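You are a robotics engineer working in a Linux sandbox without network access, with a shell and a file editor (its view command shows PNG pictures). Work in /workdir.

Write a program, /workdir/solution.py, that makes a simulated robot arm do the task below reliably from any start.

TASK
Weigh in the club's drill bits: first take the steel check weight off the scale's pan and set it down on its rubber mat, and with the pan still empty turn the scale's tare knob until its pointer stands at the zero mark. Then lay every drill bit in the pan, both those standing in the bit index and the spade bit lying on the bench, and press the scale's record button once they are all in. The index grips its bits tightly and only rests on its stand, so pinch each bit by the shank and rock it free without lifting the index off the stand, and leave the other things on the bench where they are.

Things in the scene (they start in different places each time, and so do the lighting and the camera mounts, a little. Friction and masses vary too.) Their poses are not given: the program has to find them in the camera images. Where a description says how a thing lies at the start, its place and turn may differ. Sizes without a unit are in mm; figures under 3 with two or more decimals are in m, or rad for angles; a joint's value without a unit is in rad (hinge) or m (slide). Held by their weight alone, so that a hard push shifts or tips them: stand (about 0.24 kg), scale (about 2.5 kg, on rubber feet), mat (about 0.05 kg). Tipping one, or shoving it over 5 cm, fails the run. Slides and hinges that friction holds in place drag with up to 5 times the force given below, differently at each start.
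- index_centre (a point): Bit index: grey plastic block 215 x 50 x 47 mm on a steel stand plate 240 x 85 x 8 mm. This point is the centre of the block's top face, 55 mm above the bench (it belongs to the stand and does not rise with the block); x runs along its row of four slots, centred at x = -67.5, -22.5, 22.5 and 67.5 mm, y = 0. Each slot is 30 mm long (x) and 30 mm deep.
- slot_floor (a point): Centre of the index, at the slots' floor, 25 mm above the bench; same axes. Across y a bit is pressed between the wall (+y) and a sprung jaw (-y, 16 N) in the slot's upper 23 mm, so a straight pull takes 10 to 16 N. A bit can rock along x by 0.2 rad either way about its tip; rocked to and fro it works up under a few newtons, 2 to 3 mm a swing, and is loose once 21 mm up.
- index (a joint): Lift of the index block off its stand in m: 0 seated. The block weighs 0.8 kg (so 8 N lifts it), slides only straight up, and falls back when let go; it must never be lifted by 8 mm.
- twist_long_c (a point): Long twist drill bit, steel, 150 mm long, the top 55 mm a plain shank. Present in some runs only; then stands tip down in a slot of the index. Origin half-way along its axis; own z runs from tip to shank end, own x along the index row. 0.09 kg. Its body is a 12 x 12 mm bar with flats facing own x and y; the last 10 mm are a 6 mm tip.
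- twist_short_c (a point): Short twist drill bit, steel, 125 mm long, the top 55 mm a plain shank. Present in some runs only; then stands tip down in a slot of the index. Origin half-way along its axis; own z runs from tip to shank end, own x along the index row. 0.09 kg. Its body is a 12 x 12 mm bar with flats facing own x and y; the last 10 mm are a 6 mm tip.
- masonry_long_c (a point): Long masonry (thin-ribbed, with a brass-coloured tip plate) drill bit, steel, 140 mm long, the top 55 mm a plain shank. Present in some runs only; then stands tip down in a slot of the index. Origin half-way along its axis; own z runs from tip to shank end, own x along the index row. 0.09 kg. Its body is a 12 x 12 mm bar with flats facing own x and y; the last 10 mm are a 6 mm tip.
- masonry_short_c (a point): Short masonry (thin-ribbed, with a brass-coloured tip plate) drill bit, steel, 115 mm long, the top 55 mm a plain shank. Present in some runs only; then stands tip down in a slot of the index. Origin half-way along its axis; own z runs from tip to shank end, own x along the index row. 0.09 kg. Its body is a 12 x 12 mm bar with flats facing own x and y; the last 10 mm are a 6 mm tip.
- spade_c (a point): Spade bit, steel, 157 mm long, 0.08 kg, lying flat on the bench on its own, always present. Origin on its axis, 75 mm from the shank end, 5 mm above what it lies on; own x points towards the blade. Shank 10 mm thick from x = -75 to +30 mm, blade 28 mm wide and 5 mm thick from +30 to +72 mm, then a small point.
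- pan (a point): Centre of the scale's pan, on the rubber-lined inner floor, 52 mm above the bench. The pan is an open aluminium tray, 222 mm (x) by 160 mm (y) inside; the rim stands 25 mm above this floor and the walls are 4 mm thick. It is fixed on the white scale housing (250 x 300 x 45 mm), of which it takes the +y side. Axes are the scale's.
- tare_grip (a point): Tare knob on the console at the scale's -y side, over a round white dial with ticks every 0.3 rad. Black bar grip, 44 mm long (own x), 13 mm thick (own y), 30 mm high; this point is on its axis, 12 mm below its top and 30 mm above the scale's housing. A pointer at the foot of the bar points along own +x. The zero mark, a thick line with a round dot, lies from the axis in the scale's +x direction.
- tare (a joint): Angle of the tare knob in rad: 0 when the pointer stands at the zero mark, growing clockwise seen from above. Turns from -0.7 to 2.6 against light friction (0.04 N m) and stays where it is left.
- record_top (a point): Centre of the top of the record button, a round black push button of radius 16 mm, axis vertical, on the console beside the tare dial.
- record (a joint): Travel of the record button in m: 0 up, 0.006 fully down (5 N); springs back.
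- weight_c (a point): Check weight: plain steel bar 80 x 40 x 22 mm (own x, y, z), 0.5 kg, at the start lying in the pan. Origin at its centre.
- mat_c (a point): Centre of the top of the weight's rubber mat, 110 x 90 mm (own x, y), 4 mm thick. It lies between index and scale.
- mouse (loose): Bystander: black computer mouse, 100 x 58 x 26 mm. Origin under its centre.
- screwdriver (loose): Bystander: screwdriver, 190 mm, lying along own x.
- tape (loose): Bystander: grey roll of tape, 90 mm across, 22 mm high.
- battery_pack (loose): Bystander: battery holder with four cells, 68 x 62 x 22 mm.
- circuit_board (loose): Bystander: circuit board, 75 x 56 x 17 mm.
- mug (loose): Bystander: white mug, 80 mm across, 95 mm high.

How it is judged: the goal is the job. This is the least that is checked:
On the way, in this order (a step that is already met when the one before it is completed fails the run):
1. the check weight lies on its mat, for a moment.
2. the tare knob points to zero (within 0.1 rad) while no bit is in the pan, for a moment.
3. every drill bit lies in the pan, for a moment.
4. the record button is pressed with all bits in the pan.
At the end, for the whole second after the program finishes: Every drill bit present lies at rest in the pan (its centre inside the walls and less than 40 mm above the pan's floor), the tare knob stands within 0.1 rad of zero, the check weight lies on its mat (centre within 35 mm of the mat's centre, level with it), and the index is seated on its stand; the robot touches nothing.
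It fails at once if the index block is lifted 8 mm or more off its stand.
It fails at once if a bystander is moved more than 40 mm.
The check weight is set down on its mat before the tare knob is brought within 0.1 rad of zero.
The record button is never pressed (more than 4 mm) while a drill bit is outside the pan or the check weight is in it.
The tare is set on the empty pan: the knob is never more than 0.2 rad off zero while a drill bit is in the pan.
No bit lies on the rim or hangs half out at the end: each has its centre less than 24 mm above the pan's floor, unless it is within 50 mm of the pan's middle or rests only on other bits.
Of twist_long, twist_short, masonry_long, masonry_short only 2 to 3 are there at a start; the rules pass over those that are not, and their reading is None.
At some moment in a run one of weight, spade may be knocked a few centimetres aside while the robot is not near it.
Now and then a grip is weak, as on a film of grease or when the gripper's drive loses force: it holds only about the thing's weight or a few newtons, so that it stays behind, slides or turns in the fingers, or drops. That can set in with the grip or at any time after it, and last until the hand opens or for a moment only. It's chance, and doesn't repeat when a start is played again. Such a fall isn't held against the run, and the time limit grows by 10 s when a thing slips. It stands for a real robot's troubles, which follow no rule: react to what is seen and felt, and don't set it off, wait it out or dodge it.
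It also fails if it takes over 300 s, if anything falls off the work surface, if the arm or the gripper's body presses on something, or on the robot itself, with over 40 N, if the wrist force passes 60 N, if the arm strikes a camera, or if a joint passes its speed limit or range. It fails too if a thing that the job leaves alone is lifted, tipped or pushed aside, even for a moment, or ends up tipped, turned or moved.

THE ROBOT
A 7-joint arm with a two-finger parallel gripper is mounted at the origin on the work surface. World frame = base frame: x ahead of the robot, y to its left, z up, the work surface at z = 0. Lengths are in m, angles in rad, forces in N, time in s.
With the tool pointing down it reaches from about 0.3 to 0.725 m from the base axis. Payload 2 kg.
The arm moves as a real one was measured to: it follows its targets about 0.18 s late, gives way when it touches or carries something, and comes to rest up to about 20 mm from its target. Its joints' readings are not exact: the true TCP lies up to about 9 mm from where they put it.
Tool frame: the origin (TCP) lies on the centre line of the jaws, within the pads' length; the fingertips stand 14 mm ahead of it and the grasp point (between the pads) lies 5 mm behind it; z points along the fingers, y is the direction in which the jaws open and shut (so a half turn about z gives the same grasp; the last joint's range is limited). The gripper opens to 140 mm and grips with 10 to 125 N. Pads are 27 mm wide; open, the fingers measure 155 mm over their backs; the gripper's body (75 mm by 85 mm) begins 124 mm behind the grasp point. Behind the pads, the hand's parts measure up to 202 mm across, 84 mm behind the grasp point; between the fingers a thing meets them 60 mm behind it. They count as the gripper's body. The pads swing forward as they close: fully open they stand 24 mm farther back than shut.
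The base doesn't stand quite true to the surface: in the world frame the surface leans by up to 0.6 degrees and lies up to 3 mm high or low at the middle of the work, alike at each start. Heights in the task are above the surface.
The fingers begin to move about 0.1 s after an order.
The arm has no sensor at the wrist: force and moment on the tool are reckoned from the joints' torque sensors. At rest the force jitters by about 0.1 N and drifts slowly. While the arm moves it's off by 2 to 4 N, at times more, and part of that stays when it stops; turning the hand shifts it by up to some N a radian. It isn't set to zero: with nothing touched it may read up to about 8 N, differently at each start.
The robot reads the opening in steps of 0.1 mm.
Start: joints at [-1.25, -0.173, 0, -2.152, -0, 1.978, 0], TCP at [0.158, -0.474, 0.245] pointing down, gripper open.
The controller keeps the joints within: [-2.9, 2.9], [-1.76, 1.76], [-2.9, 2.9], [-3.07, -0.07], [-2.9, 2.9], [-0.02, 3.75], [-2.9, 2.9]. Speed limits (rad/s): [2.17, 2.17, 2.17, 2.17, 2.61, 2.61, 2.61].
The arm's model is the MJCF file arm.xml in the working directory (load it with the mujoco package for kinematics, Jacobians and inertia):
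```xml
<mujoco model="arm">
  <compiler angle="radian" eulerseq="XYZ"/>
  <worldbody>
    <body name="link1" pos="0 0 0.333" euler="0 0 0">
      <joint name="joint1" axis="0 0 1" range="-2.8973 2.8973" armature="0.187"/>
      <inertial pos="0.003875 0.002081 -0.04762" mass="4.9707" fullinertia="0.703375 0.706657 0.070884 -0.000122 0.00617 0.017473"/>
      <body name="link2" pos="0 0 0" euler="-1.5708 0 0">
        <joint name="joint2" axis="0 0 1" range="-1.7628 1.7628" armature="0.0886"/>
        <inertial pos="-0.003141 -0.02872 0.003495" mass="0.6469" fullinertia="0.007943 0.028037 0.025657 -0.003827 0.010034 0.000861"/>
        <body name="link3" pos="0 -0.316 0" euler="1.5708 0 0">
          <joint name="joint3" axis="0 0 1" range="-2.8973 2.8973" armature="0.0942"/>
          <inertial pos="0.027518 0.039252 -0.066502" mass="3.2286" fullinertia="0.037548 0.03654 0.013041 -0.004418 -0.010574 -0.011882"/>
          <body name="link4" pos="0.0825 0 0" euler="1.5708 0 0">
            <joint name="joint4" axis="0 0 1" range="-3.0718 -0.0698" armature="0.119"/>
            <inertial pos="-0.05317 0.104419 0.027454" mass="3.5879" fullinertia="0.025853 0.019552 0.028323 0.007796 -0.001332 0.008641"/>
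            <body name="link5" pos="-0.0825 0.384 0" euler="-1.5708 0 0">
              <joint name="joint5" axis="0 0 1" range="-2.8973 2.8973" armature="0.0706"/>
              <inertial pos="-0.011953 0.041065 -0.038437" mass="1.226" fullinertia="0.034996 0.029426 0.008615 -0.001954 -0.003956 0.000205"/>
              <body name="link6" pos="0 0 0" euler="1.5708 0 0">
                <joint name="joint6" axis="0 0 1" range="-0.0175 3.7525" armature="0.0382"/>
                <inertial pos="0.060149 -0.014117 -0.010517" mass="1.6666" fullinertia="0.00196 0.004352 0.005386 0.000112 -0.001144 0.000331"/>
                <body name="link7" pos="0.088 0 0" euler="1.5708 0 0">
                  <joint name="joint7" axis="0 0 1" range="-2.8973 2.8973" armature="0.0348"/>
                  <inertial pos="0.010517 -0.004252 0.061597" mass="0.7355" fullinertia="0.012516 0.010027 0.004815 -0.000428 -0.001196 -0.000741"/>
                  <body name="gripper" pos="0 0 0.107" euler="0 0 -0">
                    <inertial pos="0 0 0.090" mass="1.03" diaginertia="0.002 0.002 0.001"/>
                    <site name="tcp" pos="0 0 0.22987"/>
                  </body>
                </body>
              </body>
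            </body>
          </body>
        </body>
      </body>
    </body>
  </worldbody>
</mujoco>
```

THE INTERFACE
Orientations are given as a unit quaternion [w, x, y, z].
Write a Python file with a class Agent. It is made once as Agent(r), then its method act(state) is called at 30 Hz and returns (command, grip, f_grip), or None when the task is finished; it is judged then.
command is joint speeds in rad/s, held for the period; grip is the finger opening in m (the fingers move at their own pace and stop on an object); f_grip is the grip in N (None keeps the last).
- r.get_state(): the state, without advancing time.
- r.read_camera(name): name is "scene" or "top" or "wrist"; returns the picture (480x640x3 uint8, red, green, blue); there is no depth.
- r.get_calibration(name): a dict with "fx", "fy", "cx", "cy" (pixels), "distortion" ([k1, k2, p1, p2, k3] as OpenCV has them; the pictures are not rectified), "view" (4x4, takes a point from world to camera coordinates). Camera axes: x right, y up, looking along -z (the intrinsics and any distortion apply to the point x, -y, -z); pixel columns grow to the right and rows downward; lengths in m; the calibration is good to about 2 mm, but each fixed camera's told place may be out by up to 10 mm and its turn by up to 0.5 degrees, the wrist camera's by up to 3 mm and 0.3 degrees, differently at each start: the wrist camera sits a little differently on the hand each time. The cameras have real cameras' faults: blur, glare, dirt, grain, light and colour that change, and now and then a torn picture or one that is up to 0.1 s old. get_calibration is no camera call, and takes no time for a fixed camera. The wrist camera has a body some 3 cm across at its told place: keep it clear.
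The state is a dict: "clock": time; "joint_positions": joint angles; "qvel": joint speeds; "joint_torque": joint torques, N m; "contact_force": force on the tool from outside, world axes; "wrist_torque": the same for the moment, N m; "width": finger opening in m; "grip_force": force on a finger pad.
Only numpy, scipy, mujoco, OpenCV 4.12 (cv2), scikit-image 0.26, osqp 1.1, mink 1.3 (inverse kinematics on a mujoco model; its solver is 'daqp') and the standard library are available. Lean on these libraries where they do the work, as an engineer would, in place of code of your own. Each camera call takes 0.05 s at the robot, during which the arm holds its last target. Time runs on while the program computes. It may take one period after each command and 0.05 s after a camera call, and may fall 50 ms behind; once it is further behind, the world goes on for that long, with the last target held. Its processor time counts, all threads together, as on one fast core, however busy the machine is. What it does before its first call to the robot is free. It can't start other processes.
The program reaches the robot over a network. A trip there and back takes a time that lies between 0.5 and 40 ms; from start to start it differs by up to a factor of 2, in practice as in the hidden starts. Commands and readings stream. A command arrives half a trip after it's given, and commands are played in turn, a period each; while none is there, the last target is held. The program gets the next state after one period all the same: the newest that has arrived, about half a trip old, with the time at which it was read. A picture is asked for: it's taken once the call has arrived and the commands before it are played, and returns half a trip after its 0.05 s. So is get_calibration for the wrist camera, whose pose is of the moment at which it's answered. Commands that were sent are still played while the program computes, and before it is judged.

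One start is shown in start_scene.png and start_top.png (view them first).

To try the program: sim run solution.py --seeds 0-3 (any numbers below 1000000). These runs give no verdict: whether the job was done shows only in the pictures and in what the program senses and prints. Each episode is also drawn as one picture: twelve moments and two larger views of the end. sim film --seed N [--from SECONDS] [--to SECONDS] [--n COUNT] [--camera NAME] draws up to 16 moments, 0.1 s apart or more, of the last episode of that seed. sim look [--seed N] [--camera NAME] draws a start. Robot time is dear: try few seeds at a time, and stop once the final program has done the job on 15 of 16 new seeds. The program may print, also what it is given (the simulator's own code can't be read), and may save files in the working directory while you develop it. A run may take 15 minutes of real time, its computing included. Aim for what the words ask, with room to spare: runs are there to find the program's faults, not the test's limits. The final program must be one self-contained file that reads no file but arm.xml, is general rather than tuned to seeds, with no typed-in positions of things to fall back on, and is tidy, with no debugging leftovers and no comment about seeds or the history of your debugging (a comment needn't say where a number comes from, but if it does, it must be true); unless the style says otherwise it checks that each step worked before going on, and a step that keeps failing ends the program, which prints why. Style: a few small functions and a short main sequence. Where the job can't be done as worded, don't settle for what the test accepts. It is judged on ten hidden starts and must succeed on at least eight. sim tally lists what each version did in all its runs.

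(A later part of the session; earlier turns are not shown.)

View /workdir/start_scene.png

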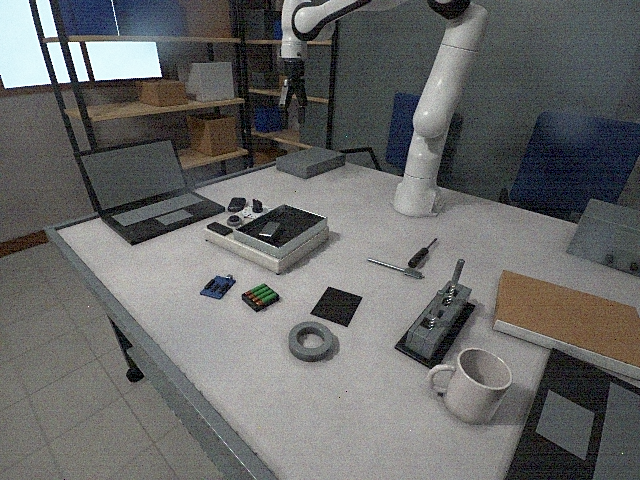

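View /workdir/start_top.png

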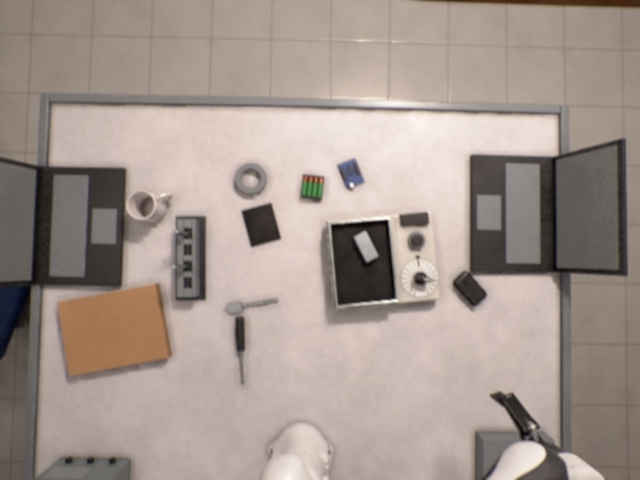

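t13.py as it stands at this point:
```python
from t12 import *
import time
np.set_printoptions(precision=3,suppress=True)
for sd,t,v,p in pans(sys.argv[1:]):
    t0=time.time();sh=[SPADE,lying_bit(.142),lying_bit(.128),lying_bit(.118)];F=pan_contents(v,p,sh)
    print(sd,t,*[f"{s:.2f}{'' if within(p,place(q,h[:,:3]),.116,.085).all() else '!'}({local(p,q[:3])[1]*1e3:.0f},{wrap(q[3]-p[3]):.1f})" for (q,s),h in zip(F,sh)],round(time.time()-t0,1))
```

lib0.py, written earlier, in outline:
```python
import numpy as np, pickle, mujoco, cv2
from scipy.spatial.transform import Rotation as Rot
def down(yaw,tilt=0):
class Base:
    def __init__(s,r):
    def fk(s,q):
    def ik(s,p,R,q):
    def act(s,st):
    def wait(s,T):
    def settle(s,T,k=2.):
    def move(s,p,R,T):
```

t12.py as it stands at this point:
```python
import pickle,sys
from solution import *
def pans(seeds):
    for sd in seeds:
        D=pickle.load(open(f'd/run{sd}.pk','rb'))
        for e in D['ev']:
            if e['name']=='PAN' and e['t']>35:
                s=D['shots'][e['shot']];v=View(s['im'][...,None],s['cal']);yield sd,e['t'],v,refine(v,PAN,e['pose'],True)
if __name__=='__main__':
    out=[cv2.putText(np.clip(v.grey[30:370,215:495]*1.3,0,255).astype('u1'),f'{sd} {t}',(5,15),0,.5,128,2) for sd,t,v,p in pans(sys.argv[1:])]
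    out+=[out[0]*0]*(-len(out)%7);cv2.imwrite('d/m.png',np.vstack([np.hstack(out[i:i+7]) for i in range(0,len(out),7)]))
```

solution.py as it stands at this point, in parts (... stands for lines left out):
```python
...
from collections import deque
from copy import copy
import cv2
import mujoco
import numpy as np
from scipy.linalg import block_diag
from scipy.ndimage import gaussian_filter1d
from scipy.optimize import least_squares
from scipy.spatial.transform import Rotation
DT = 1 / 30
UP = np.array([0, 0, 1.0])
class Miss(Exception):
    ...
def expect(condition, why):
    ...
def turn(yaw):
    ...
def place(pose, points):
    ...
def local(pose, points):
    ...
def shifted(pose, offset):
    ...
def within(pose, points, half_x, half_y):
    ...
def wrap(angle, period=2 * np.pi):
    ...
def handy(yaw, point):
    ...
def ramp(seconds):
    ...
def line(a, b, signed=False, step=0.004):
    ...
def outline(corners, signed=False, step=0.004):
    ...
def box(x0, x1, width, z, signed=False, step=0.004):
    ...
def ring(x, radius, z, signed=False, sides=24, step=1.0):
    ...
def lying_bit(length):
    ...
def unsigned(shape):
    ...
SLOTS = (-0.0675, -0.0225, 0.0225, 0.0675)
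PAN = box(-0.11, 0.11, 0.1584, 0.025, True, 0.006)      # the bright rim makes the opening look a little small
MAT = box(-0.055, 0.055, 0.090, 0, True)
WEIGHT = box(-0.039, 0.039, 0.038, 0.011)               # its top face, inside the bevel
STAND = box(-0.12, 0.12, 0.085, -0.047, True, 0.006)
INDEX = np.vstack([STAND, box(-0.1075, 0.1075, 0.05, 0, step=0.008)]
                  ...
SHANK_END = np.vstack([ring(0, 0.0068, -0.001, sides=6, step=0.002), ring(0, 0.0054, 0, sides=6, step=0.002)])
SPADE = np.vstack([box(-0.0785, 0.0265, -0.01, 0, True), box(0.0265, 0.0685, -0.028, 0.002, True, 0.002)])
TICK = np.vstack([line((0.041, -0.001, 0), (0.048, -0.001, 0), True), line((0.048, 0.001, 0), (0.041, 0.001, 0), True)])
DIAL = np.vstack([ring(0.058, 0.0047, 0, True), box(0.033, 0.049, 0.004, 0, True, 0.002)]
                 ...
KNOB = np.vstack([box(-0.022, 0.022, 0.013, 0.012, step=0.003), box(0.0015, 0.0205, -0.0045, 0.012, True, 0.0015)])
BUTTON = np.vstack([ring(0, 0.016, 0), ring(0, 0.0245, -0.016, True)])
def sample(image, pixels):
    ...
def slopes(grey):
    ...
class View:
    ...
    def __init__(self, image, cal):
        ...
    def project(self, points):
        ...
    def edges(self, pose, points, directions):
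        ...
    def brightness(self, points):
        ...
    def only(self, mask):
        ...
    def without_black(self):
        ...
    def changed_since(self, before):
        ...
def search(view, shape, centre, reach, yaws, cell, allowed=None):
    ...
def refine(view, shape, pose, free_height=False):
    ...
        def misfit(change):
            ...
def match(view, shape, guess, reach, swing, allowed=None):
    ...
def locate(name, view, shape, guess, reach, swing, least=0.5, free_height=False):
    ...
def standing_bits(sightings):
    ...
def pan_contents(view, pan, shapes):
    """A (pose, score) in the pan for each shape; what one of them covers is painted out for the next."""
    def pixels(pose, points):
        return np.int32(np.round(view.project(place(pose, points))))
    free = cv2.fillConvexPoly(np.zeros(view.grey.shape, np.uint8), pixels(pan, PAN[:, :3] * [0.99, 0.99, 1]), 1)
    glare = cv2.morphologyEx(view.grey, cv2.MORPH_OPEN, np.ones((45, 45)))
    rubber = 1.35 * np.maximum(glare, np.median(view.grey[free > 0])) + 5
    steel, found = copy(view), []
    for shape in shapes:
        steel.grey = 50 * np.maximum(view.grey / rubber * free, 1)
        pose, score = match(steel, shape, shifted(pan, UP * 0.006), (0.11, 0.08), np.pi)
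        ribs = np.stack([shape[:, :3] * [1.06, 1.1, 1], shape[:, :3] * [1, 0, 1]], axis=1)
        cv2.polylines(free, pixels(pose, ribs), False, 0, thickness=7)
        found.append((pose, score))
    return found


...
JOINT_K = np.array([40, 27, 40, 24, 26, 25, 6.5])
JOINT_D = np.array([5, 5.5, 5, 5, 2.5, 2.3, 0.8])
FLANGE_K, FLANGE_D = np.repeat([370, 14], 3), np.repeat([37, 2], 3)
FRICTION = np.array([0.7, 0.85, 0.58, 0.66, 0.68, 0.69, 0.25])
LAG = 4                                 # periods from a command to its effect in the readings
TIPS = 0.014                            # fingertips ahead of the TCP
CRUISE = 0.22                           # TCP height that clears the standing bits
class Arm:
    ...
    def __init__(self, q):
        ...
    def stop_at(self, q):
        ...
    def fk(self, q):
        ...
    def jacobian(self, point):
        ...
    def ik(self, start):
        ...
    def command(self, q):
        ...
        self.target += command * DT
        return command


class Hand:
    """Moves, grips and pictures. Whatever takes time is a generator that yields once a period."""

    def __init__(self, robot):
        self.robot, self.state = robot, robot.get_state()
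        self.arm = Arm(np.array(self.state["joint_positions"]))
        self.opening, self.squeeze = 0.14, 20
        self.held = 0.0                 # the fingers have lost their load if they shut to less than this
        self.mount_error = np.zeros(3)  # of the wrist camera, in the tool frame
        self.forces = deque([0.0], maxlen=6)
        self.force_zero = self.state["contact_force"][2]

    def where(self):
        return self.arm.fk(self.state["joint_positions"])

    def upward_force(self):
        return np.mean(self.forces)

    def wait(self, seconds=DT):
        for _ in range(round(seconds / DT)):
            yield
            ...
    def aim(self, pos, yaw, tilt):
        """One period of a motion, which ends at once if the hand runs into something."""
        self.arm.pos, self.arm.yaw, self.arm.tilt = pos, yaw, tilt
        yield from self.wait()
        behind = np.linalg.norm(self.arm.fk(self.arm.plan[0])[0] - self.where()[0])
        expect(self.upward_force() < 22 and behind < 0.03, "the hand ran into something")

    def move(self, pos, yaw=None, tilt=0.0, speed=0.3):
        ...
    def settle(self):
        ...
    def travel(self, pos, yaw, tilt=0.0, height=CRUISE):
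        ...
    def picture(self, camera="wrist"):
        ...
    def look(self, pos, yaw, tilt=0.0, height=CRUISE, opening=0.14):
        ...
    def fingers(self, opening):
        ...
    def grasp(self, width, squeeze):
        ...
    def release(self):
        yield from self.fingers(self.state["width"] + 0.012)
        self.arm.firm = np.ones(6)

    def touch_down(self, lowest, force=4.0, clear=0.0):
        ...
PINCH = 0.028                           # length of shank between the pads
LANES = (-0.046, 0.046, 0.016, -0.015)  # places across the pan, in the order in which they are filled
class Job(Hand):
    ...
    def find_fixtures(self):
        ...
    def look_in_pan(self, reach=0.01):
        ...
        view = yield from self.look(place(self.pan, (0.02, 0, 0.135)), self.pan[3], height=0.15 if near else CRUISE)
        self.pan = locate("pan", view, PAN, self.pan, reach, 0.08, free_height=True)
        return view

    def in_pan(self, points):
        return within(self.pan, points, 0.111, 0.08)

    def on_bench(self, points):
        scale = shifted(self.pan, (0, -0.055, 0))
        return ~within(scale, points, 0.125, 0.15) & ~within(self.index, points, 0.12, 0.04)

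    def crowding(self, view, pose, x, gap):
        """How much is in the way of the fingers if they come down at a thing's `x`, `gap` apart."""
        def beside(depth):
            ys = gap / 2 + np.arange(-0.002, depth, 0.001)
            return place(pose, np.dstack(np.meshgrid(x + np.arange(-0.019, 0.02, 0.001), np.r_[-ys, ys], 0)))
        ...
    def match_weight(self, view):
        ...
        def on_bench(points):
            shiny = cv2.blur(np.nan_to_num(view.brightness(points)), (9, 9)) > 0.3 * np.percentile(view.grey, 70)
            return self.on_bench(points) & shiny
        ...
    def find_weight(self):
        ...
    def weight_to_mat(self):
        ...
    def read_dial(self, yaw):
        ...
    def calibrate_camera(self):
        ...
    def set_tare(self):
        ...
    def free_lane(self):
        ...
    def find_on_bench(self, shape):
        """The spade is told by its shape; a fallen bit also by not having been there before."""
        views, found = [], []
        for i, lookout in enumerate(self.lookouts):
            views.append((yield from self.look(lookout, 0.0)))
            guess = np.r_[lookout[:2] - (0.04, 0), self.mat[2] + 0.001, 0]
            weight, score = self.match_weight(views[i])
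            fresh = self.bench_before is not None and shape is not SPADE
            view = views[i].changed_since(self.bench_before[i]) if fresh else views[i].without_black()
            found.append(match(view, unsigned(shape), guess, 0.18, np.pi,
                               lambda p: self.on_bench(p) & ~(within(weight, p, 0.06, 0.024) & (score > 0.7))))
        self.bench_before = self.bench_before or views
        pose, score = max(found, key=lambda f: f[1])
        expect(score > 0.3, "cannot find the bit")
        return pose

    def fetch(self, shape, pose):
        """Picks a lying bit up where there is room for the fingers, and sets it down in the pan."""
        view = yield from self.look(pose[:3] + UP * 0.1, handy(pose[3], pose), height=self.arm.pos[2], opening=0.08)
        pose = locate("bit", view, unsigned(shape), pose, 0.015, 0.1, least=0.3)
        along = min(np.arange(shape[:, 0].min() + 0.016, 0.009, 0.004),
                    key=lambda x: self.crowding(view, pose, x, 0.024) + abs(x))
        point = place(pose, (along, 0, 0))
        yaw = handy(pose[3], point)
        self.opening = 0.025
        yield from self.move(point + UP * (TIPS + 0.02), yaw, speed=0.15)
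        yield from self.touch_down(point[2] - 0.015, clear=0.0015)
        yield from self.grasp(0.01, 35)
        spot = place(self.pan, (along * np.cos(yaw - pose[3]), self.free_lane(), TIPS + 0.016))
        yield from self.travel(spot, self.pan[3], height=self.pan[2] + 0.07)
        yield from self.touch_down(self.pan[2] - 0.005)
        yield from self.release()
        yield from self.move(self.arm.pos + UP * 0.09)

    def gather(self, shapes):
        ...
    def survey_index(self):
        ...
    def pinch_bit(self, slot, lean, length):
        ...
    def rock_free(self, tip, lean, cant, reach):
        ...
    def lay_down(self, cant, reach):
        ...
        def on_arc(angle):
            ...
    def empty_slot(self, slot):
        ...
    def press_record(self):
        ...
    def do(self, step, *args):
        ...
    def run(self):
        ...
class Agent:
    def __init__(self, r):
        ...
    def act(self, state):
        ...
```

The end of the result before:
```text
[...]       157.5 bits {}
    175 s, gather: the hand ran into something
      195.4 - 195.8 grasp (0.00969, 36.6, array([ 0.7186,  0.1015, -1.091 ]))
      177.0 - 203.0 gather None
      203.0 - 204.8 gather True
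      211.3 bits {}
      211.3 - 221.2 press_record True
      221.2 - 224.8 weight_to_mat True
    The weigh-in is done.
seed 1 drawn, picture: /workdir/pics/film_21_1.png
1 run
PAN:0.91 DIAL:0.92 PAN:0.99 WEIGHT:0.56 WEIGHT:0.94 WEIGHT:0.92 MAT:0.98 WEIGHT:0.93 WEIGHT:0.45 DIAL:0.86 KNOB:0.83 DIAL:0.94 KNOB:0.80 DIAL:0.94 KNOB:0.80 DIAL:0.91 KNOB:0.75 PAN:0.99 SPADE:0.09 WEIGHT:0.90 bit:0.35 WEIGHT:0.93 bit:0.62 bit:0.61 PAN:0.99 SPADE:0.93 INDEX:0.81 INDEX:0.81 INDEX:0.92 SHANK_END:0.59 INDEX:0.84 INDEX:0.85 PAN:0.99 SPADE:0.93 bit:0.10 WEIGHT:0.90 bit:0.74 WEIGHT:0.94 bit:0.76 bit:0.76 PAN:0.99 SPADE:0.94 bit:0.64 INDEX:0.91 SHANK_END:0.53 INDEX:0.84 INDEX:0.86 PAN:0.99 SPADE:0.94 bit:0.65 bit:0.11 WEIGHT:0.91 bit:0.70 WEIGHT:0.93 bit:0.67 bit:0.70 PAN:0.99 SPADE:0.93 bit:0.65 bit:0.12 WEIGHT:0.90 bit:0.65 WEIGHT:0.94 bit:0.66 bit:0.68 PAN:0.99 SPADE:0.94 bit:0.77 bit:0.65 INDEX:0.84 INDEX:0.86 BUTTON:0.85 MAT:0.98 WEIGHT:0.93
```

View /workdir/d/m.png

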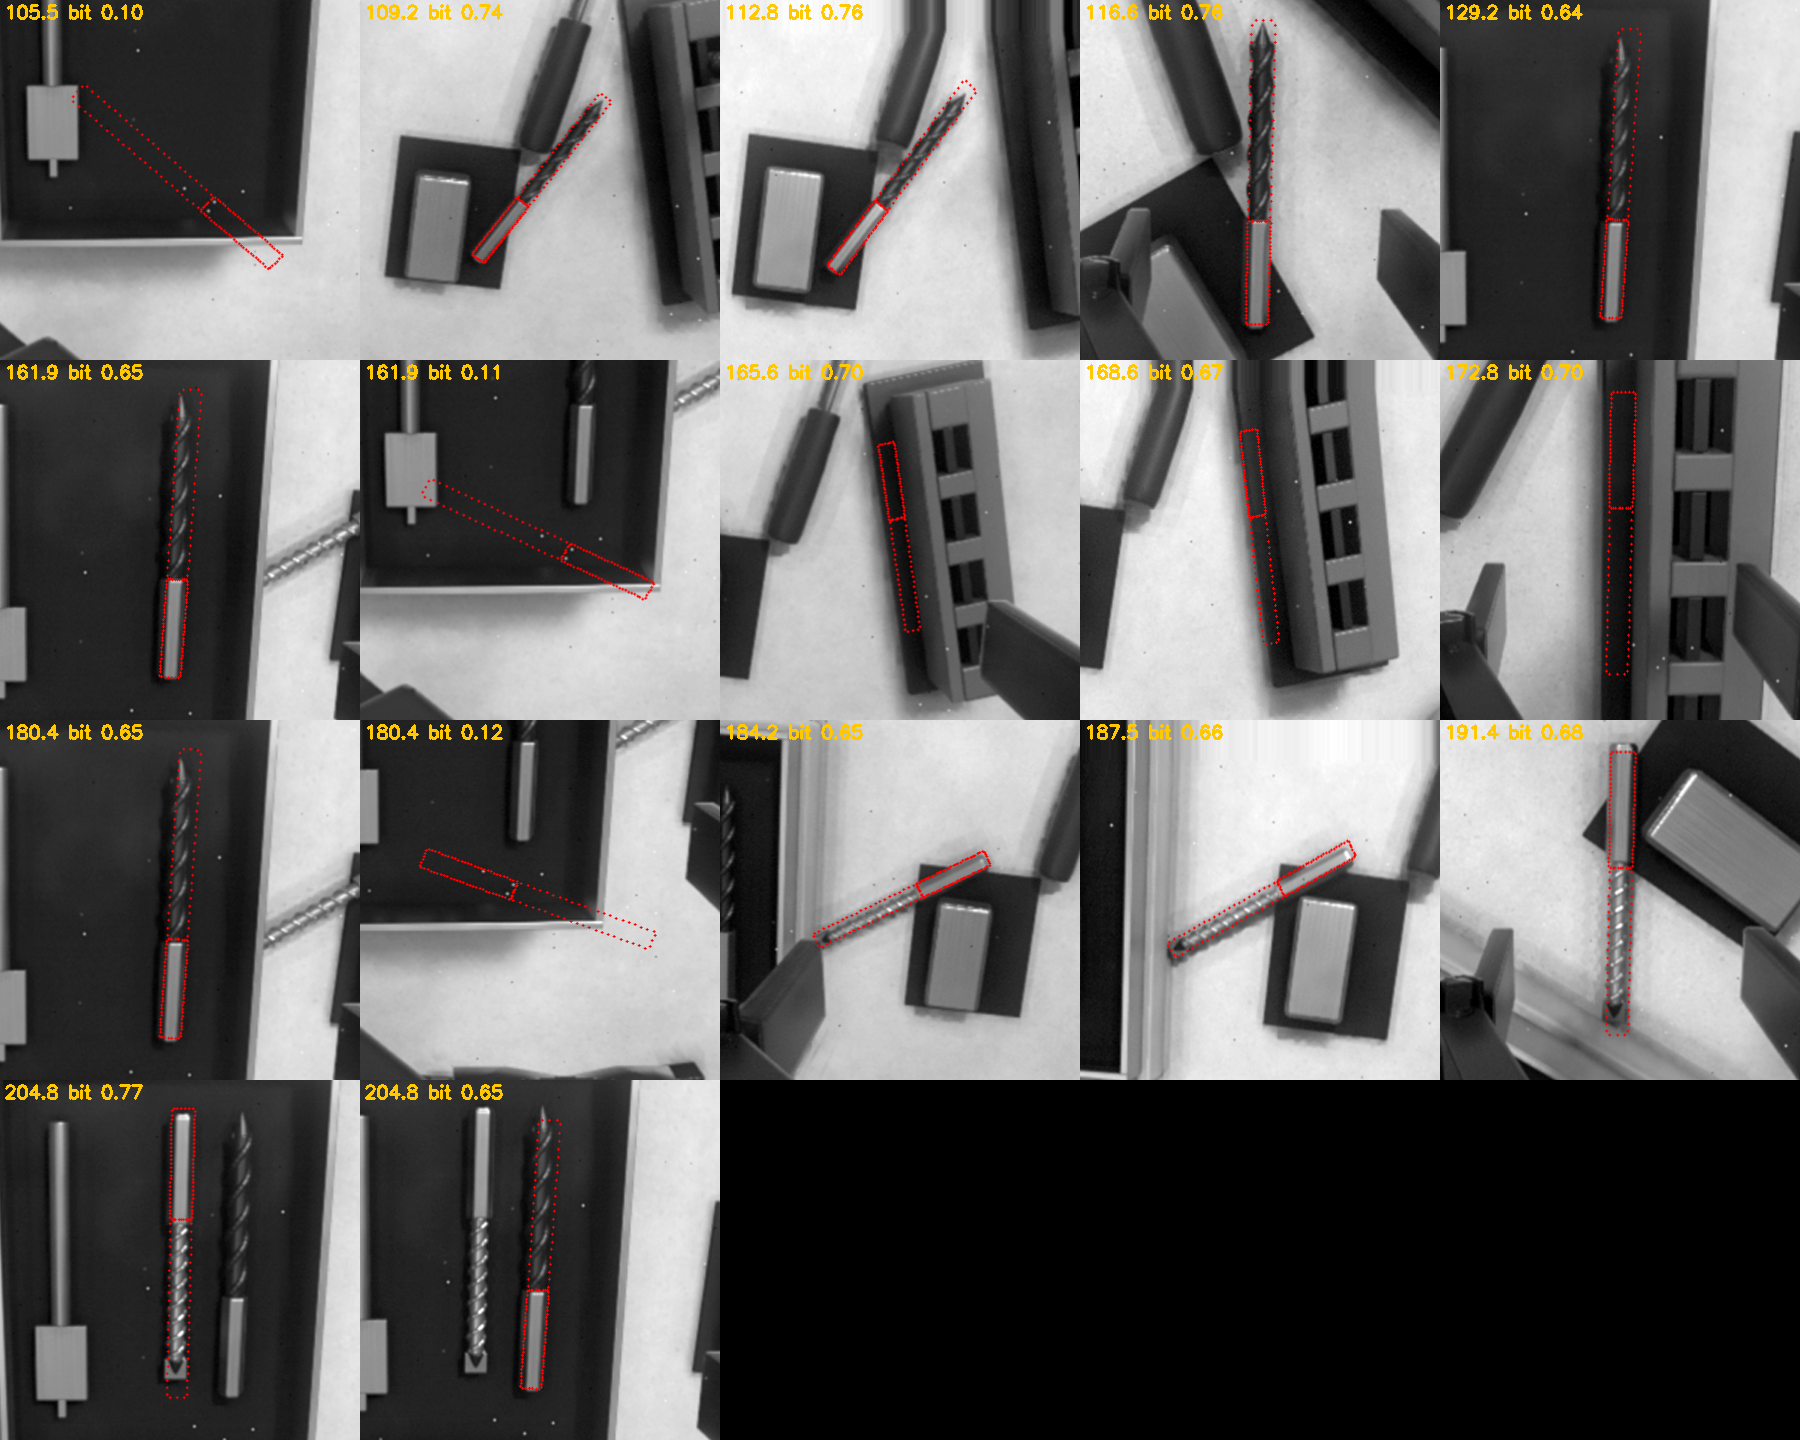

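```bash
cd /workdir; python - <<'E'
s=open('solution.py').read()
def rep(a,b):
    global s
    assert s.count(a)==1,a
    s=s.replace(a,b)
rep('''    def on_bench(self, points):
        scale = shifted(self.pan, (0, -0.055, 0))
        return ~within(scale, points, 0.125, 0.15) & ~within(self.index, points, 0.12, 0.04)
''','''    def on_bench(self, points, margin=0.0):
        """Whether points are clear of the scale and the index."""
        return ~(within(shifted(self.pan, (0, -0.055, 0)), points, 0.125 + margin, 0.15 + margin)
                 | within(self.index, points, 0.12 + margin, 0.0425 + margin))
''')
rep("lambda p: self.on_bench(p) & ~(","lambda p: self.on_bench(p, 0.014) & ~(")
rep("return self.on_bench(points) & shiny","return self.on_bench(points, 0.01) & shiny")
rep("expect(self.upward_force() < 22 and","expect(self.forces[-1] < 22 and")
rep("yaw, speed=0.15)\n        yield from self.touch_down(point","yaw, speed=0.08)\n        yield from self.touch_down(point")
open('solution.py','w').write(s)
E
cat > t14.py <<'E'
from t12 import *
import solution
for sd,t,v,p in pans(['33']):
    if abs(t-174.6)<.1:
        ims=[];m=solution.match
        def mm(view,shape,*a):
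            o=m(view,shape,*a);im=np.dstack([view.grey.clip(0,255).astype('u1')]*3)
            for q in view.project(place(o[0],shape[:,:3])): im[int(q[1]),int(q[0])]=(0,0,255)
            ims.append(im[20:380,200:510]);return o
        solution.match=mm;pan_contents(v,p,[SPADE,lying_bit(.142),lying_bit(.128),lying_bit(.118)])
        cv2.imwrite('d/m.png',cv2.resize(np.hstack([np.dstack([v.grey.astype('u1')]*3)[20:380,200:510],ims[0],ims[3]]),None,fx=2,fy=2))
E
python t14.py
```

View /workdir/d/m.png

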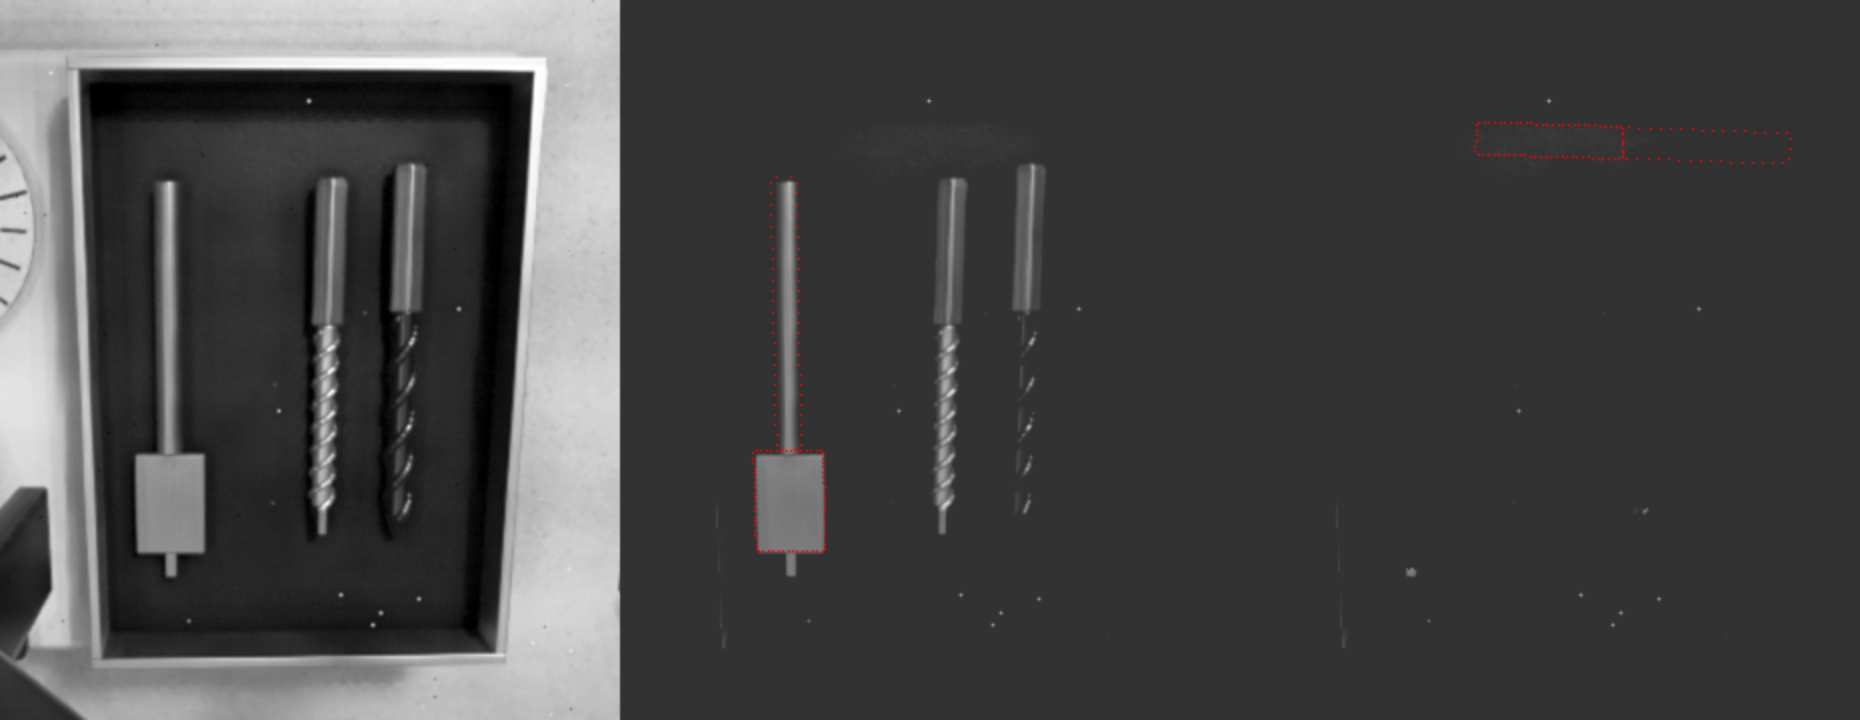

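```bash
cd /workdir; sed -i 's/steel.grey = 50 \* np.maximum(view.grey \/ rubber \* free, 1)/steel.grey = 100 + 50 * np.maximum(view.grey \/ rubber * free, 1)    # the offset mutes faint sheen/' solution.py; python t13.py 33 5 9 23| cut -c1-100; sed -n '/^class Job/,$p' solution.py; wc -l solution.py; awk 'length>120' solution.py
```

```text
33 41.3 0.07!(-16,-1.6) 0.05!(-13,1.6) 0.05!(13,2.2) 0.04!(67,1.2) 3.2
33 66.7 0.88(-52,0.0) 0.08!(-29,-2.0) 0.07!(-55,-3.0) 0.05!(-24,1.6) 3.5
33 103.7 0.89(-52,0.0) 0.08(-15,-2.3) 0.07!(-46,2.4) 0.04!(50,-0.8) 2.9
33 125.6 0.90(-52,0.0) 0.58(41,0.0) 0.13!(-29,-1.6) 0.09!(-24,1.7) 1.6
33 158.8 0.89(-52,0.0) 0.73(-9,0.4) 0.61(41,0.0) 0.08(42,3.0) 2.5
33 174.6 0.90(-52,0.0) 0.72(12,0.0) 0.62(41,0.0) 0.19(-25,-1.6) 2.0
33 205.0 0.90(-52,0.0) 0.73(10,0.0) 0.71(-21,0.0) 0.65(41,0.0) 1.7
5 38.9 0.07!(29,0.5) 0.05(0,-1.5) 0.05!(72,1.4) 0.04!(-76,1.5) 2.0
5 63.5 0.89(-55,-3.1) 0.08!(-29,-2.1) 0.08!(-42,1.9) 0.06(-17,-0.7) 2.8
5 97.8 0.88(-68,3.1) 0.59(11,-0.0) 0.09!(44,1.1) 0.07!(-65,-0.2) 1.5
5 142.0 0.89(-68,3.1) 0.67(45,0.0) 0.62(13,0.0) 0.10!(39,1.2) 1.6
9 53.9 0.04!(78,-0.8) 0.03!(-11,-1.1) 0.03(2,2.7) 0.03!(60,-2.0) 1.4
9 77.2 0.70!(51,3.0) 0.05!(-33,-1.9) 0.03(-5,2.3) 0.03!(55,0.2) 2.2
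9 93.2 0.82(-55,-3.1) 0.06!(-52,0.0) 0.05!(44,1.2) 0.03!(5,1.1) 2.3
9 131.5 0.83(-55,-3.1) 0.06!(-52,-3.1) 0.06!(24,-2.0) 0.04!(4,1.1) 1.6
9 142.9 0.83(-55,-3.1) 0.06!(-52,-3.1) 0.06!(41,1.1) 0.03!(63,1.1) 2.3
9 171.5 0.84(-55,-3.1) 0.53(-20,0.0) 0.06!(-57,3.1) 0.06!(37,0.8) 3.0
9 201.3 0.84(-55,-3.1) 0.59(14,0.0) 0.56(-20,-0.0) 0.07!(-48,2.2) 2.0
23 38.9 0.05!(77,-0.8) 0.03(63,0.2) 0.03(-12,-0.8) 0.04!(7,1.1) 2.5
23 62.8 0.86(44,0.0) 0.08!(52,2.6) 0.04(9,-1.4) 0.03!(-0,-0.9) 2.6
23 99.6 0.86(44,0.0) 0.65(-57,-0.0) 0.08!(47,2.6) 0.05!(56,1.8) 2.9
23 129.5 0.87(44,0.0) 0.66(-57,-0.0) 0.55(-21,-0.1) 0.08!(44,2.6) 2.7
class Job(Hand):
    """A step returns True once it sees that its work is done."""

    def find_fixtures(self):
        top = self.picture("top")
        pan, a = search(top, PAN, (0.55, -0.15, 0.052), 0.25, np.arange(-0.8, 0.8, 0.04), 0.003)
        index, b = search(top, STAND, (0.55, 0.22, 0.055), 0.22, np.arange(-1, 1, 0.04), 0.003)
        between = (0.55, (pan[1] + index[1]) / 2, 0.004)
        mat, c = search(top, MAT, between, (0.25, 0.15), np.arange(0, np.pi, 0.08), 0.003)
        expect(min(a, b, c) > 0.5, "cannot see the scale, the index and the mat")
        self.pan = pan
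        view = yield from self.look_in_pan(0.05)
        top_error = np.r_[(self.pan - pan)[:3], 0]
        self.index, self.mat = index + top_error, mat + top_error
        self.dial = locate("dial", view, DIAL, shifted(self.pan, (0, -0.15, -0.0065)), (0.1, 0.03), 0.03)
        self.weight_moved, self.pan_view, self.bench_before = False, None, None
        self.lookouts = [np.array([x, (self.pan[1] + self.index[1]) / 2 + 0.03, 0.26]) for x in (0.5, 0.66)]
        return True

    def look_in_pan(self, reach=0.01):
        near = within(self.pan, self.arm.pos, 0.2, 0.2)
        view = yield from self.look(place(self.pan, (0.02, 0, 0.135)), self.pan[3], height=0.15 if near else CRUISE)
        self.pan = locate("pan", view, PAN, self.pan, reach, 0.08, free_height=True)
        return view

    def in_pan(self, points):
        return within(self.pan, points, 0.111, 0.08)

    def on_bench(self, points, margin=0.0):
        """Whether points are clear of the scale and the index."""
        return ~(within(shifted(self.pan, (0, -0.055, 0)), points, 0.125 + margin, 0.15 + margin)
                 | within(self.index, points, 0.12 + margin, 0.0425 + margin))

    def crowding(self, view, pose, x, gap):
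        """How much is in the way of the fingers if they come down at a thing's `x`, `gap` apart."""
        def beside(depth):
            ys = gap / 2 + np.arange(-0.002, depth, 0.001)
            return place(pose, np.dstack(np.meshgrid(x + np.arange(-0.019, 0.02, 0.001), np.r_[-ys, ys], 0)))
        pads, knuckles = beside(0.013), beside(0.03)
        room = self.on_bench(knuckles) if self.on_bench(pose[:3]) else self.in_pan(pads)
        seen = view.brightness(pads)
        seen = seen[np.isfinite(seen) & ~within(self.mat, pads, 0.06, 0.05)]
        return 5 * (1 - room.mean()) + (seen.std() / np.percentile(view.grey, 70) if seen.size else 0)

    # ---- the check weight

    def match_weight(self, view):
        """The best match of the weight in a picture from above: on the bench, or in a pan without bits."""
        def on_bench(points):
            shiny = cv2.blur(np.nan_to_num(view.brightness(points)), (9, 9)) > 0.3 * np.percentile(view.grey, 70)
            return self.on_bench(points, 0.01) & shiny
        under = np.r_[self.arm.pos[:2] - (0.03, 0), self.mat[2] + 0.01, 0]
        found = [match(view, WEIGHT, under, 0.17, np.pi / 2, on_bench)]
        if self.pan_view is None:
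            found.append(match(view, WEIGHT, shifted(self.pan, UP * 0.011), 0.1, np.pi / 2, self.in_pan))
        return max(found, key=lambda f: f[1])

    def find_weight(self):
        """Looks where the weight should be, and then wherever it may have fallen."""
        found = []
        if self.weight_moved:
            view = yield from self.look(np.r_[self.mat[:2], CRUISE], 0.0)
            self.mat = locate("mat", view, MAT, self.mat, 0.05, np.pi / 2)
            found.append(self.match_weight(view))
        for lookout in [None, *self.lookouts]:
            if found and found[-1][1] > 0.72:
                break
            view = yield from self.look_in_pan() if lookout is None else self.look(lookout, 0.0)
            found.append(self.match_weight(view))
        weight, score = max(found, key=lambda f: f[1])
        expect(score > 0.55, "cannot find the weight")
        return weight

    def weight_to_mat(self):
        weight = yield from self.find_weight()
        if np.linalg.norm(weight[:2] - self.mat[:2]) < 0.018:
            return True
        view = yield from self.look(weight[:3] + UP * 0.1, handy(weight[3], weight), height=self.arm.pos[2], opening=0.09)
        weight = locate("weight", view, WEIGHT, weight, 0.015, 0.1)
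        grips = [(width, quarter, x) for width, quarter in ((0.04, 0), (0.08, np.pi / 2)) for x in (0, -0.012, 0.012)]
        width, quarter, x = min(grips, key=lambda g: 3 * (g[0] + abs(g[2]))
                                + self.crowding(view, weight + [0, 0, 0, g[1]], g[2], g[0] + 0.012))
        grip = shifted(weight + [0, 0, 0, quarter], (x, 0, TIPS - 0.005))
        yaw = handy(grip[3], grip)
        self.opening = width + 0.013
        yield from self.travel(grip[:3] + UP * 0.035, yaw, height=self.arm.pos[2])
        yield from self.move(grip[:3], speed=0.07)
        yield from self.settle()
        yield from self.grasp(width, 60)
        self.weight_moved = True
        mat = np.r_[self.mat[:3], handy(self.mat[3] + quarter, self.mat)]
        height = (self.mat if self.on_bench(weight[:3]) else self.pan)[2] + 0.065
        yield from self.travel(place(mat, (x * np.cos(yaw - grip[3]), 0, TIPS + 0.022)), mat[3], height=height)
        yield from self.touch_down(self.mat[2] - 0.005)
        yield from self.release()
        yield from self.move(np.r_[self.arm.pos[:2], CRUISE])

    # ---- the tare knob

    def read_dial(self, yaw):
        height = 0 if within(self.dial, self.arm.pos, 0.05, 0.05) else 0.18
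        view = yield from self.look(self.dial[:3] + UP * 0.095, yaw, height=height, opening=0.12)
        dial = locate("dial", view, DIAL, self.dial, 0.015, 0.04)
        return dial, locate("knob", view, KNOB, shifted(dial, UP * 0.0295), 0.0025, np.pi)

    def calibrate_camera(self):
        """Two looks at the dial, with only the hand turned, show how the camera sits on the hand."""
        seen = []
        for side in (0.9, -0.9):
            dial, _ = yield from self.read_dial(np.arctan2(self.dial[1], self.dial[0]) + side)
            seen.append((dial[:2], self.where()[1][:2, :2]))
        error = np.linalg.solve(seen[0][1] - seen[1][1], seen[1][0] - seen[0][0])
        expect(np.linalg.norm(error) < 0.01, "the two looks at the dial disagree")
        self.mount_error[:2] = error
        return True

    def set_tare(self):
        dial, knob = yield from self.read_dial(self.arm.yaw)
        angle = wrap(dial[3] - knob[3] - 1) + 1
        if abs(angle) < 0.05:
            return True
        yaw = handy(knob[3] + angle / 2, dial) - angle / 2
        self.opening = 0.03
        yield from self.travel(dial[:3] + UP * 0.068, yaw, height=0)
        yield from self.move(dial[:3] + UP * (0.022 + TIPS), speed=0.06)
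        yield from self.settle()
        self.arm.firm[:2] = 0
        yield from self.grasp(0.013, 30)
        yield from self.move(self.arm.pos, yaw + angle)
        yield from self.wait(0.6)
        yield from self.release()
        yield from self.move(self.arm.pos + UP * 0.04, speed=0.15)

    # ---- loose bits

    def free_lane(self):
        patch = np.dstack(np.meshgrid(np.arange(-0.09, 0.09, 0.002), np.arange(-0.018, 0.019, 0.002), 0.005))
        lanes = np.array([self.pan_view.brightness(place(self.pan, patch + (0, y, 0))) for y in LANES])
        taken = (lanes > 1.5 * np.median(lanes) + 10).mean((1, 2))
        return LANES[np.argmin(taken + 0.01 * np.arange(len(LANES)))]

    def find_on_bench(self, shape):
        """The spade is told by its shape; a fallen bit also by not having been there before."""
        views, found = [], []
        for i, lookout in enumerate(self.lookouts):
            views.append((yield from self.look(lookout, 0.0)))
            guess = np.r_[lookout[:2] - (0.04, 0), self.mat[2] + 0.001, 0]
            weight, score = self.match_weight(views[i])
            fresh = self.bench_before is not None and shape is not SPADE
            view = views[i].changed_since(self.bench_before[i]) if fresh else views[i].without_black()
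            found.append(match(view, unsigned(shape), guess, 0.18, np.pi,
                               lambda p: self.on_bench(p, 0.014) & ~(within(weight, p, 0.06, 0.024) & (score > 0.7))))
        self.bench_before = self.bench_before or views
        pose, score = max(found, key=lambda f: f[1])
        expect(score > 0.3, "cannot find the bit")
        return pose

    def fetch(self, shape, pose):
        """Picks a lying bit up where there is room for the fingers, and sets it down in the pan."""
        view = yield from self.look(pose[:3] + UP * 0.1, handy(pose[3], pose), height=self.arm.pos[2], opening=0.08)
        pose = locate("bit", view, unsigned(shape), pose, 0.015, 0.1, least=0.3)
        along = min(np.arange(shape[:, 0].min() + 0.016, 0.009, 0.004),
                    key=lambda x: self.crowding(view, pose, x, 0.024) + abs(x))
        point = place(pose, (along, 0, 0))
        yaw = handy(pose[3], point)
        self.opening = 0.025
        yield from self.move(point + UP * (TIPS + 0.02), yaw, speed=0.08)
        yield from self.touch_down(point[2] - 0.015, clear=0.0015)
        yield from self.grasp(0.01, 35)
        spot = place(self.pan, (along * np.cos(yaw - pose[3]), self.free_lane(), TIPS + 0.016))
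        yield from self.travel(spot, self.pan[3], height=self.pan[2] + 0.07)
        yield from self.touch_down(self.pan[2] - 0.005)
        yield from self.release()
        yield from self.move(self.arm.pos + UP * 0.09)

    def gather(self, shapes):
        """Counts the bits in the pan; fetches the last if one is missing, or one that lies on the rim."""
        self.pan_view = yield from self.look_in_pan()
        for shape, (pose, score) in zip(shapes, pan_contents(self.pan_view, self.pan, shapes)):
            if score < 0.42:
                pose = yield from self.find_on_bench(shapes[-1])
                return (yield from self.fetch(shapes[-1], pose))
            if not within(self.pan, place(pose, shape[:, :3]), 0.116, 0.085).all():
                return (yield from self.fetch(shape, pose))
        return True

    # ---- bits in the index

    def survey_index(self):
        sightings = []
        for x in (-0.06, 0.04):
            view = yield from self.look(place(self.index, (x, -0.06, 0.17)), self.index[3] + np.pi / 2, 0.55)
            sightings.append((view, locate("index", view, INDEX, self.index, 0.035, 0.12, 0.45, free_height=True)))
        self.bits, self.surveyed = standing_bits(sightings), True
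        return True

    def pinch_bit(self, slot, lean, length):
        """Grips a standing bit by its shank; returns its tip, its lean and the hand's tilt against it."""
        view = yield from self.look(place(self.index, (slot, 0, 0.17)), self.index[3])
        self.index = locate("index", view, INDEX, self.index, 0.025, 0.1, free_height=True)
        top = shifted(self.index, (slot + length * np.sin(lean), 0, length * np.cos(lean) - 0.03))
        seen, score = match(view, SHANK_END, top, 0.012, 0, lambda p: within(top, p, 0.009, 0.005))
        off = local(top, seen[:3]) if score > 0.25 else np.zeros(3)
        tip, lean = shifted(self.index, (slot, off[1], -0.03)), lean + off[0] / length
        cant = np.clip(2 * (np.linalg.norm(tip[:2]) - 0.62), 0, 0.2)    # keeps a far bit's swing within reach
        axis, reach = np.array([np.sin(lean), 0, np.cos(lean)]), length - PINCH + TIPS
        self.opening = 0.034
        yield from self.travel(place(tip, axis * (reach + PINCH + 0.012)), tip[3], cant - lean, height=0)
        yield from self.move(place(tip, axis * reach), tilt=cant - lean, speed=0.07)
        yield from self.settle()
        self.free_force = self.upward_force()
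        self.arm.firm = np.array([0, 0, 1.0, 0, 0, 0])
        yield from self.grasp(0.012, 20)
        tip[:2] += (self.where()[0] - self.arm.pos)[:2]
        return tip, lean, cant

    def rock_free(self, tip, lean, cant, reach):
        """Swings the bit about its tip, rising no faster than a pull well below the block's weight allows."""
        rise, angle = 0.0, lean
        for end in [0.15, -0.15] * 22:
            for angle in angle + (end - angle) * (1 - np.cos(np.linspace(0, np.pi, 23)[1:])) / 2:
                expect(self.state["grip_force"] > 6 or rise > 0.024, "the grip is weak")
                pull = self.free_force - self.upward_force()
                fastest = 0.0028 if rise < 0.022 else 0.012
                rise = max(0, rise + DT * np.interp(pull, [3, 4.2, 7, 8], [fastest, 0.0028, 0.001, -0.005]))
                pos = place(tip, (reach * np.sin(angle), 0, rise + reach * np.cos(angle)))
                yield from self.aim(pos, tip[3], cant - angle)
            if rise > 0.046:
                break
        expect(rise > 0.046, "the bit does not come loose")
        self.arm.firm = np.ones(6)
        yield from self.move(place(tip, (0, 0, reach + 0.075)), tilt=cant, speed=0.1)
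        yield from self.move(place(tip, (0, -0.05, reach + 0.075)), tilt=cant)

    def lay_down(self, cant, reach):
        """Stands the tip on the pan's floor and lowers the shank, which pivots between the pads."""
        lane, first, last = self.free_lane(), 0.5 - cant, np.arccos((TIPS - 0.003) / reach)

        def on_arc(angle):
            return place(self.pan, ((reach + TIPS) / 2 - reach * np.sin(angle), lane, 0.006 + reach * np.cos(angle)))
        yield from self.move(on_arc(first) + UP * 0.055, self.pan[3], 0.5)
        yield from self.move(on_arc(first), tilt=0.5, speed=0.1)
        for share in ramp(3.0):
            yield from self.aim(on_arc(first + share * (last - first)), self.pan[3], 0.5 * (1 - share))
        yield from self.wait(0.3)
        yield from self.release()
        yield from self.move(self.arm.pos + UP * 0.09)

    def empty_slot(self, slot):
        if not self.surveyed:
            yield from self.survey_index()
        if slot in self.bits:
            self.surveyed = False
            lean, length = self.bits[slot]
            tip, lean, cant = yield from self.pinch_bit(slot, lean, length)
            yield from self.rock_free(tip, lean, cant, length - PINCH + TIPS)
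            yield from self.lay_down(cant, length - PINCH + TIPS)
            self.surveyed = True
        return True

    # ---- the record button

    def press_record(self):
        console = shifted(self.dial, (0.1, 0, 0.019))
        view = yield from self.look(place(console, (0.03, 0, 0.09)), console[3])
        button = locate("button", view, BUTTON, console, 0.03, 0)
        self.opening = 0.0
        yield from self.move(button[:3] + UP * (TIPS + 0.012), speed=0.12)
        height = yield from self.touch_down(button[2] - 0.025, 11)
        expect(0.001 < button[2] + TIPS - height < 0.012, "the button did not go down")
        yield from self.move(self.arm.pos + UP * 0.09)
        return True

    # ---- main sequence

    def do(self, step, *args):
        """Repeats a step until it is done, letting go and rising after a miss."""
        why = "it still does not look done"
        for _ in range(6):
            try:
                if (yield from step(*args)):
                    return
            except Miss as miss:
                why = miss
                print(f"{self.state['clock']:.0f} s, {step.__name__}: {why}")
                self.arm.stop_at(np.array(self.state["joint_positions"]))
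                yield from self.release()
                yield from self.move(np.r_[self.arm.pos[:2], CRUISE], tilt=self.arm.tilt, speed=0.15)
        raise Miss(f"{step.__name__}: {why}")

    def run(self):
        yield from self.do(self.find_fixtures)
        yield from self.do(self.weight_to_mat)
        yield from self.do(self.calibrate_camera)
        yield from self.do(self.set_tare)
        loose = [SPADE]
        yield from self.do(self.gather, loose)
        yield from self.do(self.survey_index)
        while self.bits:
            for slot, (_, length) in sorted(self.bits.items(), key=lambda bit: -bit[1][1]):
                yield from self.do(self.empty_slot, slot)
                loose.append(lying_bit(length))
                yield from self.do(self.gather, loose)
            yield from self.do(self.survey_index)
        yield from self.do(self.press_record)
        yield from self.do(self.weight_to_mat)      # it may have been knocked off meanwhile


class Agent:
    def __init__(self, r):
        cv2.setNumThreads(1)
        self.job = Job(r)
        self.steps = self.job.run()

    def act(self, state):
        job = self.job
        job.state = state
        try:
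            next(self.steps)
        except StopIteration:
            print("The weigh-in is done.")
            return None
        except Miss as miss:
            print("Giving up at", miss)
            return None
        return job.arm.command(state["joint_positions"]), job.opening, job.squeeze
787 solution.py
        view = yield from self.look(weight[:3] + UP * 0.1, handy(weight[3], weight), height=self.arm.pos[2], opening=0.09)
```

```bash
cd /workdir; python - <<'E'
s=open('solution.py').read()
def rep(a,b):
    global s
    assert s.count(a)==1,a
    s=s.replace(a,b)
rep("if score < 0.42:","if score < 0.35:")
rep('expect(score > 0.3, "cannot find the bit")','expect(score > 0.42, "cannot find the bit")')
rep("0.015, 0.1, least=0.3)","0.015, 0.1, least=0.45)")
rep('self.fingers(self.state["width"] + 0.012)','self.fingers(min(self.state["width"] + 0.012, 0.14))')
a=s.index('    def weight_to_mat');b=s.index('    # ---- the tare knob')
s=s[:a]+'''    def grip_weight(self, weight):
        """Grips it where there is room; returns the hand's turn against it and its offset along the tool's x."""
        yaw = handy(weight[3], weight)
        view = yield from self.look(weight[:3] + UP * 0.1, yaw, height=self.arm.pos[2], opening=0.09)
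        weight = locate("weight", view, WEIGHT, weight, 0.015, 0.1)

        def cost(width, quarter, x):
            return 3 * (width + abs(x)) + self.crowding(view, weight + [0, 0, 0, quarter], x, width + 0.012)
        grips = [(width, quarter, x) for width, quarter in ((0.04, 0), (0.08, np.pi / 2)) for x in (0, -0.012, 0.012)]
        width, quarter, x = min(grips, key=lambda grip: cost(*grip))
        grip = shifted(weight + [0, 0, 0, quarter], (x, 0, TIPS - 0.005))
        self.opening = width + 0.013
        yield from self.travel(grip[:3] + UP * 0.035, handy(grip[3], grip), height=self.arm.pos[2])
        yield from self.move(grip[:3], speed=0.07)
        yield from self.settle()
        yield from self.grasp(width, 60)
        return quarter, x * np.cos(self.arm.yaw - grip[3])

    def weight_to_mat(self):
        weight = yield from self.find_weight()
        if np.linalg.norm(weight[:2] - self.mat[:2]) < 0.018:
            return True
        quarter, offset = yield from self.grip_weight(weight)
        self.weight_moved = True
        mat = np.r_[self.mat[:3], handy(self.mat[3] + quarter, self.mat)]
        height = (self.mat if self.on_bench(weight[:3]) else self.pan)[2] + 0.065
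        yield from self.travel(place(mat, (offset, 0, TIPS + 0.022)), mat[3], height=height)
        yield from self.touch_down(self.mat[2] - 0.005)
        yield from self.release()
        yield from self.move(np.r_[self.arm.pos[:2], CRUISE])

'''+s[b:]
rep('''    def find_fixtures(self):
''','''    def __init__(self, robot):
        super().__init__(robot)
        self.pan = self.dial = self.index = self.mat = None     # poses
        self.lookouts = []              # hand positions from which the bench between scale and index is seen
        self.bench_before = None        # pictures from there, taken before any bit could fall
        self.pan_view = None            # the latest picture in which bits were counted
        self.bits, self.surveyed = {}, False    # the standing bits, and whether that list still holds
        self.weight_moved = False
        self.free_force = 0.0           # the upward force just before a bit was pinched

    def find_fixtures(self):
        """Searches the right of the bench for the scale, the left for the index, and between them for the mat."""
''')
rep("        self.weight_moved, self.pan_view, self.bench_before = False, None, None\n","")
rep("angle = wrap(dial[3] - knob[3] - 1) + 1\n","angle = wrap(dial[3] - knob[3] - 1) + 1                 # the middle of the knob's range is near 1 rad\n")
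rep('''        """Swings the bit about its tip, rising no faster than a pull well below the block's weight allows."""''','''        """Swings the bit about its tip and rises 2 mm a swing, less if the pull nears the block's weight."""''')
open('solution.py','w').write(s)
E
awk 'length>120' solution.py; cat > t15.py <<'E'
import pickle,sys,numpy as np
from itertools import groupby
from lib0 import Base
b=Base(None)
for sd in sys.argv[1:]:
    L=pickle.load(open(f'd/run{sd}.pk','rb'))['log']
    for k,g in groupby(L,lambda l:l['tag']=='rock_free'):
        g=list(g)
        if k and len(g)>200:
            F=np.array([l['contact_force'][2] for l in g]);z=np.array([b.fk(l['joint_positions'])[0][2] for l in g]);f=np.convolve(F,np.ones(9)/9,'same')
            free=F[-110:-50].mean()
            print(sd,'pull above loose level: mean %.1f  max(0.3 s) %.1f'%(free-f[30:200].mean(),free-f[30:240].min()))
E
python t15.py 23 13 5 9 33 1; sim run solution.py --seeds 100-103
```

```text
23 pull above loose level: mean 3.0  max(0.3 s) 5.7
23 pull above loose level: mean 2.4  max(0.3 s) 5.1
13 pull above loose level: mean 2.4  max(0.3 s) 4.7
13 pull above loose level: mean 2.6  max(0.3 s) 5.2
5 pull above loose level: mean 3.5  max(0.3 s) 5.3
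5 pull above loose level: mean -1.0  max(0.3 s) 0.6
5 pull above loose level: mean 3.4  max(0.3 s) 5.3
9 pull above loose level: mean 2.4  max(0.3 s) 4.8
9 pull above loose level: mean 3.3  max(0.3 s) 5.1
9 pull above loose level: mean 3.0  max(0.3 s) 5.2
33 pull above loose level: mean 2.6  max(0.3 s) 4.5
33 pull above loose level: mean 1.4  max(0.3 s) 4.7
33 pull above loose level: mean 2.2  max(0.3 s) 5.0
1 pull above loose level: mean 3.6  max(0.3 s) 5.7
1 pull above loose level: mean 3.2  max(0.3 s) 5.9
seed 100: ran (154.51 s, 4.64 s of it while the program computed)
  peaks (forces smoothed over 0.04 s; joint_speed as a share of its limit): {'wrist_N': 15.6, 'joint_speed': 0.68}
  printed:
    The weigh-in is done.
seed 101: ran (167.6 s, 6.5 s of it while the program computed)
  peaks (forces smoothed over 0.04 s; joint_speed as a share of its limit): {'wrist_N': 13.61, 'joint_speed': 0.67}
  printed:
    The weigh-in is done.
seed 102: ran (184.37 s, 5.42 s of it while the program computed)
  peaks (forces smoothed over 0.04 s; joint_speed as a share of its limit): {'wrist_N': 16.74, 'joint_speed': 0.66}
  printed:
    The weigh-in is done.
seed 103: ran (167.23 s, 6.73 s of it while the program computed)
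  peaks (forces smoothed over 0.04 s; joint_speed as a share of its limit): {'wrist_N': 16.72, 'joint_speed': 0.67}
  printed:
    53 s, gather: the fingers did not close on it
    The weigh-in is done.
seed 100 drawn, picture: /workdir/pics/film_25_100.png
seed 101 drawn, picture: /workdir/pics/film_25_101.png
seed 102 drawn, picture: /workdir/pics/film_25_102.png
seed 103 drawn, picture: /workdir/pics/film_25_103.png
4 run
```

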